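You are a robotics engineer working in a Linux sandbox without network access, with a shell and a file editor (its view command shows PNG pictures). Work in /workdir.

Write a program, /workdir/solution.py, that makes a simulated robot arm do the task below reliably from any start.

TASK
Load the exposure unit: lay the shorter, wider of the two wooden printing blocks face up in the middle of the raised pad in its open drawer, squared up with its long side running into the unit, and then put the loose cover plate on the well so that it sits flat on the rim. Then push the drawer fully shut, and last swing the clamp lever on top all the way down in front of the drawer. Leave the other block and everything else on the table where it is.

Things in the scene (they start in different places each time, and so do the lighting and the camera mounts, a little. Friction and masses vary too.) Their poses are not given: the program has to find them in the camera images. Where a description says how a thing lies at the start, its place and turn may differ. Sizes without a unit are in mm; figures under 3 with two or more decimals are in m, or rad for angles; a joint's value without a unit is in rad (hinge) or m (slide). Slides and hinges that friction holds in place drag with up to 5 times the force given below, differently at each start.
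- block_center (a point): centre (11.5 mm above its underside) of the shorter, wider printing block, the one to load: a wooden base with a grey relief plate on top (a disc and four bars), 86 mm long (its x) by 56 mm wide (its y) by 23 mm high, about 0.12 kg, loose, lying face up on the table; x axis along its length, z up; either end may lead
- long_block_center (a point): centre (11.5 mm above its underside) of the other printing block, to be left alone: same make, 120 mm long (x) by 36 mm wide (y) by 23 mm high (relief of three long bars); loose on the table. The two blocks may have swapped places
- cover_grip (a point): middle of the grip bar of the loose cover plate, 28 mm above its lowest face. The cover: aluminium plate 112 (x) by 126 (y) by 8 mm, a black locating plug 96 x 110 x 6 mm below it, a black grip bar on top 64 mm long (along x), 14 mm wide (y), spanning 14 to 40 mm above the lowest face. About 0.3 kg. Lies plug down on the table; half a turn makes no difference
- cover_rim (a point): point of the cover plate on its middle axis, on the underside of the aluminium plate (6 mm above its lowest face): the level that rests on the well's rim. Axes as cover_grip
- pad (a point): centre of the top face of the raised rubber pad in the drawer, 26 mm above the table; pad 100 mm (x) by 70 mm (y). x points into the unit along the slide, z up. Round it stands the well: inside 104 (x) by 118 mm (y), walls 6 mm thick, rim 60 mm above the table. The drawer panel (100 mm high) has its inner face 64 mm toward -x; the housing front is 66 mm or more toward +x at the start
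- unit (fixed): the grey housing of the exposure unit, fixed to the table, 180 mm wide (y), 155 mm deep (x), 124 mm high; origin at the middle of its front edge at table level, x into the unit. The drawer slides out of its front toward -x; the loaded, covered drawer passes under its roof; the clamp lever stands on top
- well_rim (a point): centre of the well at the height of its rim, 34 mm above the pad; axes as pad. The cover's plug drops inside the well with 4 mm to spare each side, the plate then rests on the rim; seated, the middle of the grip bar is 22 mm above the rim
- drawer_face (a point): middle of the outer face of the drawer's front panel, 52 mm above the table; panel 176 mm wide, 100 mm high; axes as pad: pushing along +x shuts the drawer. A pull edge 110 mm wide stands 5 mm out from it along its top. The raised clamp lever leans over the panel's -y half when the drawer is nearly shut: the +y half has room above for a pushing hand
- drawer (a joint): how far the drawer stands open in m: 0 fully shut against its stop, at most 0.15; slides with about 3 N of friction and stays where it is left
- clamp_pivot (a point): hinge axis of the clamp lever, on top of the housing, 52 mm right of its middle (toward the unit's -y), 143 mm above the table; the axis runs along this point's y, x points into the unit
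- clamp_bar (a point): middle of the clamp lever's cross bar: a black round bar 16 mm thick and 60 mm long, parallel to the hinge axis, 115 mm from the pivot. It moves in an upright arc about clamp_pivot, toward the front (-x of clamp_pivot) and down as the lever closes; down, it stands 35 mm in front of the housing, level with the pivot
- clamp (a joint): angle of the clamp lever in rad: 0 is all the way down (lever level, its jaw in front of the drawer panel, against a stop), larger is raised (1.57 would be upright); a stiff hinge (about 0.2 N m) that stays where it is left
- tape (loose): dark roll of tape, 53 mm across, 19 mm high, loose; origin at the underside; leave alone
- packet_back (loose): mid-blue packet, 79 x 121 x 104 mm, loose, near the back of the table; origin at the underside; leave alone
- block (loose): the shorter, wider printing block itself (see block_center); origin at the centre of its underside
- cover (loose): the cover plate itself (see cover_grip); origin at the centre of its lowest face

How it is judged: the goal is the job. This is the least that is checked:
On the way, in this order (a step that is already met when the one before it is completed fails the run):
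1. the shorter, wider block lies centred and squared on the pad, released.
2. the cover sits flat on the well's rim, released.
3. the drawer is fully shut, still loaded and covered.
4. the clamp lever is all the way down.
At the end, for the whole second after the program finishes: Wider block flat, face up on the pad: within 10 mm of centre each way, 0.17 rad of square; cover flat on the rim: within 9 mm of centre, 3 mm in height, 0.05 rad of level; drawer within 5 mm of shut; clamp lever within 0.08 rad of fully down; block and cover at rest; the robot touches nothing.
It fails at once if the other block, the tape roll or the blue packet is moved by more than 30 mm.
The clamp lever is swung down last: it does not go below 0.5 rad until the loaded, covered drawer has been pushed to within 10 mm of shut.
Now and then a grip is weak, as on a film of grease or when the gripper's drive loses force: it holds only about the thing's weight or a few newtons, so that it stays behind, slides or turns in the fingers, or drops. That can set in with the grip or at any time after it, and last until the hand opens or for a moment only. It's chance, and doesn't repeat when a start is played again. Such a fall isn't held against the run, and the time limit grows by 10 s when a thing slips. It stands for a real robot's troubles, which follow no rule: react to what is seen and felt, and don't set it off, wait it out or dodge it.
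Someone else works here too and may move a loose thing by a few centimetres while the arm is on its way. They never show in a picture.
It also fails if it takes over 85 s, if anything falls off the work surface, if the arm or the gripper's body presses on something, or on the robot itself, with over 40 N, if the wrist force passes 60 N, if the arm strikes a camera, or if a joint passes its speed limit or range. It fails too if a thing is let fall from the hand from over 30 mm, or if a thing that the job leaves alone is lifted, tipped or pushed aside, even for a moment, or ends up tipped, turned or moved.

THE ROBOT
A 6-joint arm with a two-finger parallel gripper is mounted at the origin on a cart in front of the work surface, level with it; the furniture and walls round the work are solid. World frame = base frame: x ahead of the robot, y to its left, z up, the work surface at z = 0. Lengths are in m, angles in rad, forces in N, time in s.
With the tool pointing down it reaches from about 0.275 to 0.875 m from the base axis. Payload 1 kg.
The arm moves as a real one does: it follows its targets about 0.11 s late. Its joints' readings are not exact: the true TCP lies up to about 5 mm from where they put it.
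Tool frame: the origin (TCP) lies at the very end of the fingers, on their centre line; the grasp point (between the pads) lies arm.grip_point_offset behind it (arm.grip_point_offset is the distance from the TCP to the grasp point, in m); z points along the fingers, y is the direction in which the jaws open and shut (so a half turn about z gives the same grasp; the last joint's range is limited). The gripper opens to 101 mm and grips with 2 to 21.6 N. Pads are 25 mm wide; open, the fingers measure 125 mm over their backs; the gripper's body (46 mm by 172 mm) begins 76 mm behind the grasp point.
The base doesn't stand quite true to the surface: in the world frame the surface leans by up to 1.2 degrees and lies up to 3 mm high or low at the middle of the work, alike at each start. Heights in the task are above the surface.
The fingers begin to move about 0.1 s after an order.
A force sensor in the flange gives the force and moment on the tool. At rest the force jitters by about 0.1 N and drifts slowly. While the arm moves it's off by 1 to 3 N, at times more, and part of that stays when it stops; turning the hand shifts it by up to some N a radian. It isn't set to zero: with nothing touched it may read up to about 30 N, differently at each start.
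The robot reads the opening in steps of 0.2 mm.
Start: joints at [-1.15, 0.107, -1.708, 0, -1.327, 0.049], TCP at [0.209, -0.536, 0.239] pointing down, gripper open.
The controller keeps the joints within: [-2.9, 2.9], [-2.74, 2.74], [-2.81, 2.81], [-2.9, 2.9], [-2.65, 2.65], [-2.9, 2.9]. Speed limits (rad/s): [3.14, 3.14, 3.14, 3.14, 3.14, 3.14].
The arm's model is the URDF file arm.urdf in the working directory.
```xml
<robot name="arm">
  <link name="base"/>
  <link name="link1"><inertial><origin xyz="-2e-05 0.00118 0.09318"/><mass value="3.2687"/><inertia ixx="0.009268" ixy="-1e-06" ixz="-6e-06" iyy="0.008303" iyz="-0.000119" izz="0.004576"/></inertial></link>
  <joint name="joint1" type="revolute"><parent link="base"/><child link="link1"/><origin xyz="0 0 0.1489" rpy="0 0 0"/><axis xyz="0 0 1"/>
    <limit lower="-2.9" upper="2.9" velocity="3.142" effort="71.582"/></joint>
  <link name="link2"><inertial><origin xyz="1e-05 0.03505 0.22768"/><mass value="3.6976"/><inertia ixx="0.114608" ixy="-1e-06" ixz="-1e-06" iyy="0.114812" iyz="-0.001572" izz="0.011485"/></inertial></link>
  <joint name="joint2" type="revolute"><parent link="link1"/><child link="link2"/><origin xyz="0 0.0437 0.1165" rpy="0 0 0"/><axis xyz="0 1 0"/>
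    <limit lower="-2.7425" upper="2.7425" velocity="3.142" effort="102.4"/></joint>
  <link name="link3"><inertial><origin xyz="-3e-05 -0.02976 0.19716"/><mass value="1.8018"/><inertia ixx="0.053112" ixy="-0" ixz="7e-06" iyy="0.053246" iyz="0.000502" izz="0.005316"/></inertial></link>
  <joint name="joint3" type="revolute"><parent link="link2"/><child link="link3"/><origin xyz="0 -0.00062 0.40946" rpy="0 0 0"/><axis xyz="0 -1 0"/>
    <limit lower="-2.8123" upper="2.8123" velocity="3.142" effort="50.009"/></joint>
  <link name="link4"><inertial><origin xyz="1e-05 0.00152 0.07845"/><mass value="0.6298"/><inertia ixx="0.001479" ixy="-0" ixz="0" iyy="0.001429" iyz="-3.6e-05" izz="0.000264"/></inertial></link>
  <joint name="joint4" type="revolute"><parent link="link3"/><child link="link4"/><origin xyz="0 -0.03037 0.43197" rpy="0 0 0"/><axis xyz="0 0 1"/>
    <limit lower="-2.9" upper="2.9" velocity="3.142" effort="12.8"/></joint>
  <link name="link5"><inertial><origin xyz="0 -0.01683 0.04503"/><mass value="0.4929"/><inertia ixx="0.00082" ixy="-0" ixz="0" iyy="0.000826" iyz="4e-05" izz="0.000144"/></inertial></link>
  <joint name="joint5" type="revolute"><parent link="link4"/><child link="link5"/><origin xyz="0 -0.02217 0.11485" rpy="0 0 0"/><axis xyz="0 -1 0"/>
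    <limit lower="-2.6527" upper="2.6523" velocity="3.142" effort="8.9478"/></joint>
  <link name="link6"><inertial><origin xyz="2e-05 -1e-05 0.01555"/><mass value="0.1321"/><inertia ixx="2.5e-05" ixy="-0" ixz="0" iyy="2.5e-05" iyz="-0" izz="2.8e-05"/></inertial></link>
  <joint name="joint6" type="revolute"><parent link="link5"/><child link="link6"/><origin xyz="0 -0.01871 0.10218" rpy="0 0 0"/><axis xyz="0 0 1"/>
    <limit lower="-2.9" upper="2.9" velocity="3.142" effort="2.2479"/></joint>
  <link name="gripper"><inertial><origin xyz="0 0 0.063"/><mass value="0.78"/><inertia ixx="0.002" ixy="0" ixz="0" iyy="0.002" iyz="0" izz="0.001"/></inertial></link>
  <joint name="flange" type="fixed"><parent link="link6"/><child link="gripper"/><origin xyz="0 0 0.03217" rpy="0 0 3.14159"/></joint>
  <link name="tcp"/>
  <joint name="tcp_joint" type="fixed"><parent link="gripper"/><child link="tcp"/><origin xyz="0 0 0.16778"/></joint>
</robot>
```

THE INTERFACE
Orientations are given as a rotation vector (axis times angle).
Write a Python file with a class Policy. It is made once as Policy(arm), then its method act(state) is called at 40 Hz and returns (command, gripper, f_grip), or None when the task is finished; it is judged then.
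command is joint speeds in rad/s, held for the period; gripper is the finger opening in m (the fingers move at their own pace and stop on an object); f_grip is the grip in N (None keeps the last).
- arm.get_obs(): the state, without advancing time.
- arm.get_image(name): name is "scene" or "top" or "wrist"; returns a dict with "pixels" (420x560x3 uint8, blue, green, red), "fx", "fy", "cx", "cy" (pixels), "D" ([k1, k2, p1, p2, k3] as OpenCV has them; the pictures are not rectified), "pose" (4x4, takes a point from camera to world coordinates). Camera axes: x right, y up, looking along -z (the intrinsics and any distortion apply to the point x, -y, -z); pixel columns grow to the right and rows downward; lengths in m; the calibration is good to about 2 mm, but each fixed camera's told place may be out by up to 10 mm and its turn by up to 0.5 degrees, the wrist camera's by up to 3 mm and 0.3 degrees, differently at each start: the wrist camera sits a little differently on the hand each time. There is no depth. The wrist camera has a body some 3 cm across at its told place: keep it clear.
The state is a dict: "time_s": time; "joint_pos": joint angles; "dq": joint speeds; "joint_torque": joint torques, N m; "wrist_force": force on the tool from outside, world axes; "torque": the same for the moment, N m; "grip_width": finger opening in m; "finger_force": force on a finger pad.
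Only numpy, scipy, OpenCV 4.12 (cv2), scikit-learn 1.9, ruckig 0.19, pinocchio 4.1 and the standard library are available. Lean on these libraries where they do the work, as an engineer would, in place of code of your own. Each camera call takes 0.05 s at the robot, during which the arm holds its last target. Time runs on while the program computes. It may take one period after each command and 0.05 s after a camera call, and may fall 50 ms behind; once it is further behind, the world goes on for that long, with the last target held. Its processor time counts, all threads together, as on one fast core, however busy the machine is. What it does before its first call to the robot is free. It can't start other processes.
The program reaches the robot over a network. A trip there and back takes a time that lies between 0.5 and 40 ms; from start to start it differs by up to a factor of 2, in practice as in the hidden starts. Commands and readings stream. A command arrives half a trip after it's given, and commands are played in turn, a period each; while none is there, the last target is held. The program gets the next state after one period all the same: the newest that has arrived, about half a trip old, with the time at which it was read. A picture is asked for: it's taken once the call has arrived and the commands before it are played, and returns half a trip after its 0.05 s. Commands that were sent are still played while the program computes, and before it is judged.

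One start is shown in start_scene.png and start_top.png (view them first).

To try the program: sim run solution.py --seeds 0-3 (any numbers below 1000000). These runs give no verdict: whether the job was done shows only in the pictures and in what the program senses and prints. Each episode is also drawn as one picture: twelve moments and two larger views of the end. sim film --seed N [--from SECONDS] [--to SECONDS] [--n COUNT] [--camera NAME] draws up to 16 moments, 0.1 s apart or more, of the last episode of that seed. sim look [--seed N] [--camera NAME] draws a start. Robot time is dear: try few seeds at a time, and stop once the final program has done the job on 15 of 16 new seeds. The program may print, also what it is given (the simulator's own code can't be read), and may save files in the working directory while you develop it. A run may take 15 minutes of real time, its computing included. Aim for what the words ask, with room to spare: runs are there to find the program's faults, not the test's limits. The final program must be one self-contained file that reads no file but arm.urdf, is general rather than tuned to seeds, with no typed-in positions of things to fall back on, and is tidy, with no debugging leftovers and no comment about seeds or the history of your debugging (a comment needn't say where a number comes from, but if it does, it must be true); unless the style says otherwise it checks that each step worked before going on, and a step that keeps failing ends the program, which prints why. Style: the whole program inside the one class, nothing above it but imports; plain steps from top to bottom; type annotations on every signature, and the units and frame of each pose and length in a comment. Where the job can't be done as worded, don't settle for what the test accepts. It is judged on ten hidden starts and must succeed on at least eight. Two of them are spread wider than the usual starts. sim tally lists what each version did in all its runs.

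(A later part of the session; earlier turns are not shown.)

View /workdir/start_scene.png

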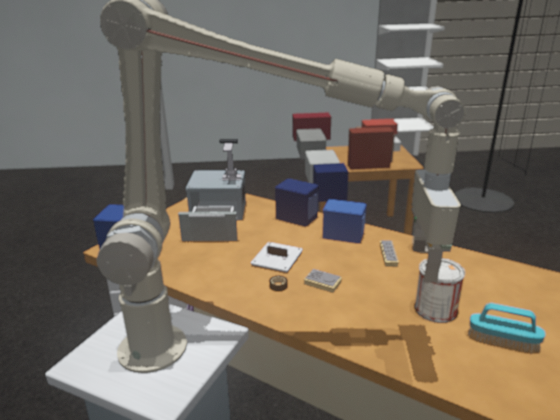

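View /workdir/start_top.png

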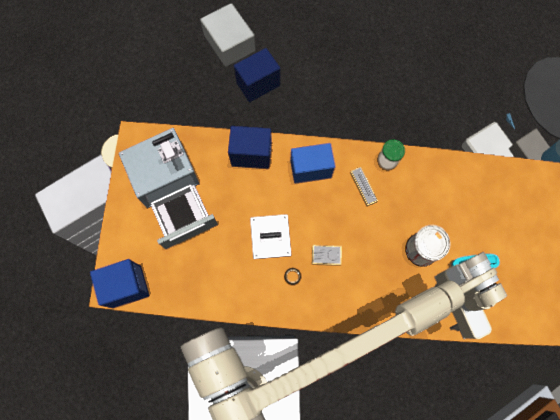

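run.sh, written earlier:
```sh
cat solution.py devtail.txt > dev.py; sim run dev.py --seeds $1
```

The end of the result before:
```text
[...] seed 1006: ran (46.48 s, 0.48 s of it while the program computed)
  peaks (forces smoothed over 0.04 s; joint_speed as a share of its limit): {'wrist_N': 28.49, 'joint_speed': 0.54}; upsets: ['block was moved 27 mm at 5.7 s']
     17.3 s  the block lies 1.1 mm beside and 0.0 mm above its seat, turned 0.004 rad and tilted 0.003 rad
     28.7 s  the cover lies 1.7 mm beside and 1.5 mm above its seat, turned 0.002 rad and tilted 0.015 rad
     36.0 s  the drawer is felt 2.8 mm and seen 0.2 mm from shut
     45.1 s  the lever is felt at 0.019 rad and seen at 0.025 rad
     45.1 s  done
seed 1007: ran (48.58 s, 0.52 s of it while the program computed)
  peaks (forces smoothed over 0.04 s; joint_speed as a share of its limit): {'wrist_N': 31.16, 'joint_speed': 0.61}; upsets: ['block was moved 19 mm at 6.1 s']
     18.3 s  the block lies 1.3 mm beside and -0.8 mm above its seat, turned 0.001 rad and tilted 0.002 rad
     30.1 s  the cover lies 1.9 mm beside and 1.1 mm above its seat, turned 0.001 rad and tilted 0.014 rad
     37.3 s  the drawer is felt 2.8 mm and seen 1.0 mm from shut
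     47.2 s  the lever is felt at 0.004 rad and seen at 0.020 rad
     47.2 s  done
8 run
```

```bash
cd /workdir; sim run solution.py --seeds 1008-1015 > fin2; grep -v "printed\|drawn" fin2 | cut -c1-200; sim tally | tail -12; python - <<'E'
import re,cv2,numpy as np
fs=re.findall(r'picture: (\S+)',open('fin1').read()+open('fin2').read())
t=[cv2.resize(cv2.imread(f)[675:],(660,248),interpolation=cv2.INTER_AREA) for f in fs]; t+=[t[0]*0]*(-len(t)%3)
cv2.imwrite('m.png',np.vstack([np.hstack(t[k:k+3]) for k in range(0,len(t),3)]))
E
```

View /workdir/m.png

```text
seed 1008: ran (57.03 s, 0.48 s of it while the program computed)
  peaks (forces smoothed over 0.04 s; joint_speed as a share of its limit): {'wrist_N': 28.72, 'joint_speed': 0.54}; upsets: ['block was moved 19 mm at 6.3 s']
      8.3 s  sliding the block by 30 mm to make room for the hand
     15.8 s  the block lies 433.3 mm beside and -32.2 mm above its seat, turned 0.962 rad and tilted 0.005 rad
     26.5 s  the block lies 1.5 mm beside and -1.4 mm above its seat, turned 0.002 rad and tilted 0.002 rad
     38.6 s  the cover lies 0.6 mm beside and 1.2 mm above its seat, turned 0.001 rad and tilted 0.014 rad
     45.9 s  the drawer is felt 1.2 mm and seen 1.8 mm from shut
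     55.7 s  the lever is felt at -0.011 rad and seen at 0.035 rad
     55.7 s  done
seed 1009: ran (48.07 s, 0.57 s of it while the program computed)
  peaks (forces smoothed over 0.04 s; joint_speed as a share of its limit): {'wrist_N': 32.68, 'joint_speed': 0.61}; upsets: ['block was moved 32 mm at 5.9 s']
     18.4 s  the block lies 2.1 mm beside and -1.4 mm above its seat, turned 0.001 rad and tilted 0.001 rad
     29.9 s  the cover lies 0.9 mm beside and 1.2 mm above its seat, turned 0.001 rad and tilted 0.010 rad
     37.4 s  the drawer is felt -0.4 mm and seen 2.7 mm from shut
     46.7 s  the lever is felt at 0.029 rad and seen at 0.035 rad
     46.7 s  done
seed 1010: ran (45.79 s, 0.47 s of it while the program computed)
  peaks (forces smoothed over 0.04 s; joint_speed as a share of its limit): {'wrist_N': 29.92, 'joint_speed': 0.62}
     16.7 s  the block lies 2.3 mm beside and -0.6 mm above its seat, turned 0.002 rad and tilted 0.001 rad
     27.8 s  the cover lies 1.0 mm beside and 0.5 mm above its seat, turned 0.002 rad and tilted 0.016 rad
     35.2 s  the drawer is felt 0.6 mm and seen -0.0 mm from shut
     44.4 s  the lever is felt at 0.033 rad and seen at 0.020 rad
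     44.4 s  done
seed 1011: ran (56.88 s, 0.6 s of it while the program computed)
  peaks (forces smoothed over 0.04 s; joint_speed as a share of its limit): {'wrist_N': 31.1, 'joint_speed': 0.63}; upsets: ['block was moved 32 mm at 6.0 s']
      9.3 s  sliding the block by 40 mm to make room for the hand
     16.8 s  the block lies 515.5 mm beside and -30.2 mm above its seat, turned 1.372 rad and tilted 0.009 rad
     27.2 s  the block lies 2.2 mm beside and -1.0 mm above its seat, turned 0.001 rad and tilted 0.001 rad
     39.1 s  the cover lies 1.1 mm beside and 1.3 mm above its seat, turned 0.001 rad and tilted 0.011 rad
     46.5 s  the drawer is felt 0.8 mm and seen 1.3 mm from shut
     55.5 s  the lever is felt at 0.017 rad and seen at 0.035 rad
     55.5 s  done
seed 1012: ran (48.42 s, 0.53 s of it while the program computed)
  peaks (forces smoothed over 0.04 s; joint_speed as a share of its limit): {'wrist_N': 31.92, 'joint_speed': 0.63}
     18.1 s  the block lies 2.5 mm beside and -1.7 mm above its seat, turned 0.003 rad and tilted 0.002 rad
     30.2 s  the cover lies 0.4 mm beside and 0.5 mm above its seat, turned 0.001 rad and tilted 0.012 rad
     37.6 s  the drawer is felt -0.5 mm and seen 1.4 mm from shut
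     47.1 s  the lever is felt at 0.019 rad and seen at 0.025 rad
     47.1 s  done
seed 1013: ran (53.39 s, 0.57 s of it while the program computed)
  peaks (forces smoothed over 0.04 s; joint_speed as a share of its limit): {'wrist_N': 31.23, 'joint_speed': 0.61}; upsets: ['block was moved 30 mm at 6.0 s']
     18.5 s  the block lies 0.8 mm beside and 0.8 mm above its seat, turned 0.002 rad and tilted 0.008 rad
     23.9 s  the grip on the cover is no good
     25.7 s  the cover lies 275.1 mm beside and -57.3 mm above its seat, turned 0.572 rad and tilted 0.006 rad
     35.5 s  the cover lies 1.2 mm beside and 0.6 mm above its seat, turned 0.002 rad and tilted 0.005 rad
     43.0 s  the drawer is felt 0.5 mm and seen 1.6 mm from shut
     52.0 s  the lever is felt at 0.006 rad and seen at 0.020 rad
     52.0 s  done
seed 1014: ran (52.93 s, 0.33 s of it while the program computed)
  peaks (forces smoothed over 0.04 s; joint_speed as a share of its limit): {'wrist_N': 30.6, 'joint_speed': 0.62}
      6.9 s  sliding the block by 20 mm to make room for the hand
     14.2 s  the block lies 407.0 mm beside and -28.5 mm above its seat, turned 0.048 rad and tilted 0.003 rad
     24.4 s  the block lies 3.1 mm beside and -1.3 mm above its seat, turned 0.000 rad and tilted 0.002 rad
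     35.5 s  the cover lies 0.1 mm beside and 0.2 mm above its seat, turned 0.001 rad and tilted 0.009 rad
     42.9 s  the drawer is felt 0.0 mm and seen 2.4 mm from shut
     51.6 s  the lever is felt at 0.010 rad and seen at 0.030 rad
     51.6 s  done
seed 1015: ran (46.54 s, 0.48 s of it while the program computed)
  peaks (forces smoothed over 0.04 s; joint_speed as a share of its limit): {'wrist_N': 29.52, 'joint_speed': 0.6}; upsets: ['block was moved 29 mm at 5.2 s']
     17.2 s  the block lies 0.9 mm beside and -0.4 mm above its seat, turned 0.001 rad and tilted 0.010 rad
     29.4 s  the cover lies 1.3 mm beside and 1.5 mm above its seat, turned 0.002 rad and tilted 0.014 rad
     36.6 s  the drawer is felt 0.8 mm and seen 1.7 mm from shut
     45.2 s  the lever is felt at 0.003 rad and seen at 0.020 rad
     45.2 s  done
8 run
version 6, dev.py: 2 runs, on seeds 0-1; peak wrist force 33 N, highest fall 0 mm, largest shift of a thing to be left alone 0 mm
version 7, dev.py: 6 runs, on seeds 1-6; peak wrist force 34 N, highest fall 0 mm, largest shift of a thing to be left alone 0 mm
version 8, dev.py: 3 runs, on seeds 3,179,193; peak wrist force 33 N, highest fall 0 mm, largest shift of a thing to be left alone 15 mm
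version 9, dev.py: 3 runs, on seeds 109,186,193; peak wrist force 30 N, highest fall 0 mm, largest shift of a thing to be left alone 0 mm
version 10, dev.py: 10 runs, on seeds 200-209; peak wrist force 34 N, highest fall 0 mm, largest shift of a thing to be left alone 0 mm
version 11, inj200.py: 1 runs, on seeds 200; peak wrist force 9 N, highest fall 87 mm, largest shift of a thing to be left alone 0 mm
version 12, inj202.py: 1 runs, on seeds 202; peak wrist force 32 N, highest fall 104 mm, largest shift of a thing to be left alone 0 mm
version 13, inj201.py: 1 runs, on seeds 201; peak wrist force 32 N, highest fall 92 mm, largest shift of a thing to be left alone 0 mm
version 14, inj204.py: 1 runs, on seeds 204; peak wrist force 3 N, highest fall 45 mm, largest shift of a thing to be left alone 0 mm
version 15, inj205.py: 1 runs, on seeds 205; peak wrist force 33 N, highest fall 31 mm, largest shift of a thing to be left alone 0 mm
version 16, inj203.py: 1 runs, on seeds 203; peak wrist force 31 N, highest fall 104 mm, largest shift of a thing to be left alone 0 mm
version 17, solution.py as it stands: 16 runs, on seeds 1000-1015; peak wrist force 33 N, highest fall 0 mm, largest shift of a thing to be left alone 0 mm
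```

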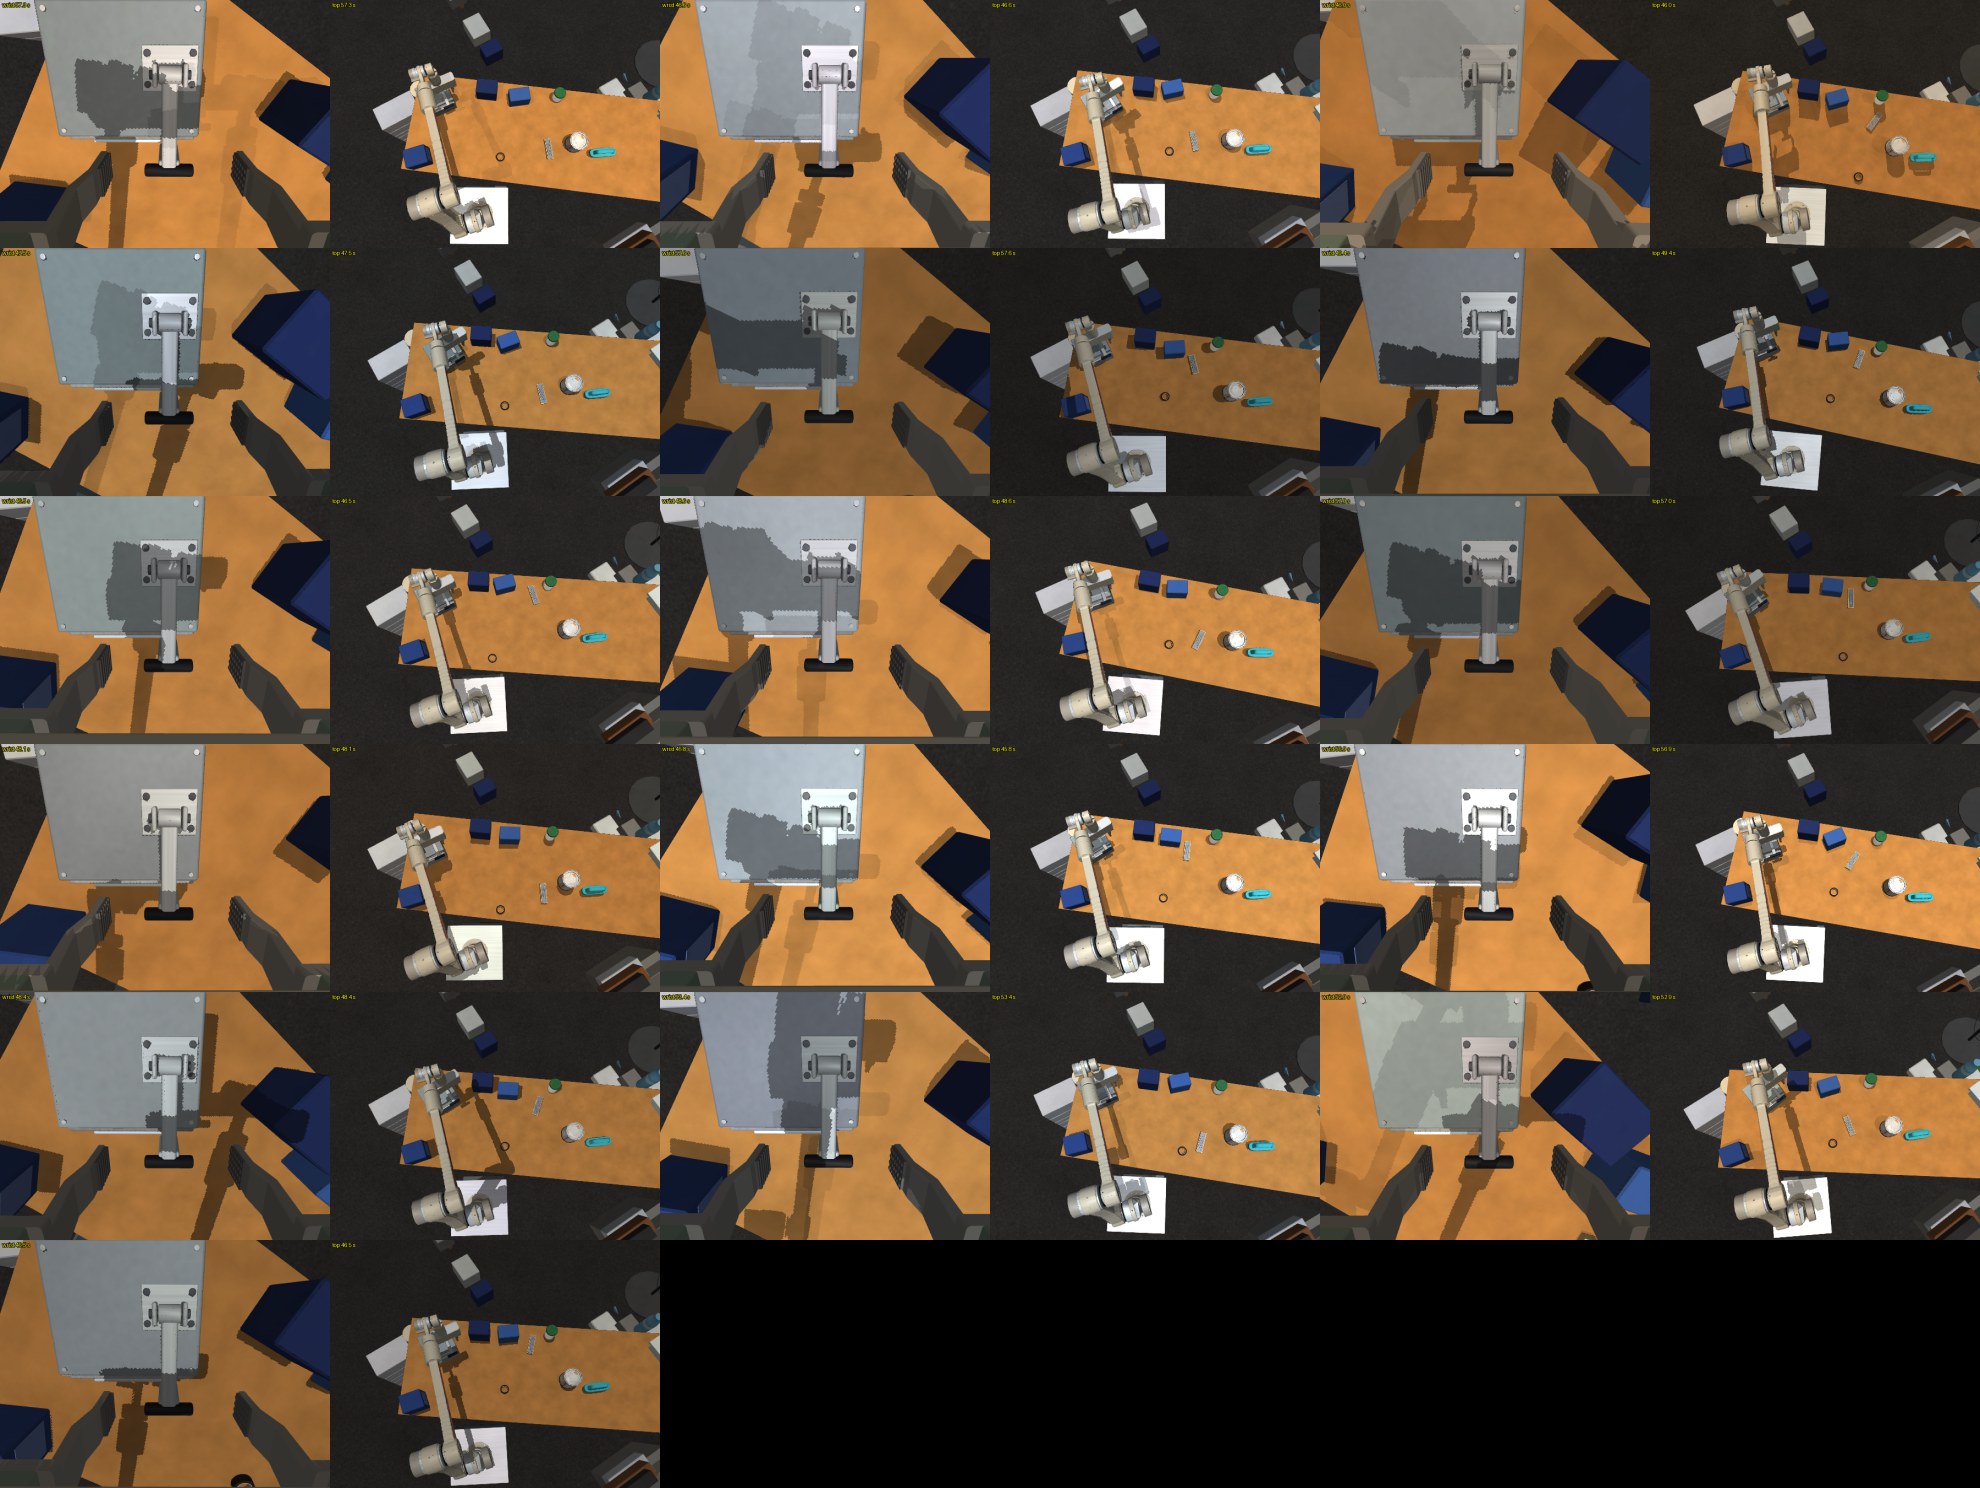

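```bash
cd /workdir; rm -rf d __pycache__ p0.py p1.py t[1-6].py inj* dev.py devtail.txt head.txt body.txt edit.py off.py show.py tr.py id.py lev.py rect.py reach.py run.sh log* fin1 fin2 m.png m2.png; ls; sim tally | tail -1
```

```text
arm.urdf
pics
solution.py
start_scene.png
start_top.png
version 17, solution.py as it stands: 16 runs, on seeds 1000-1015; peak wrist force 33 N, highest fall 0 mm, largest shift of a thing to be left alone 0 mm
```

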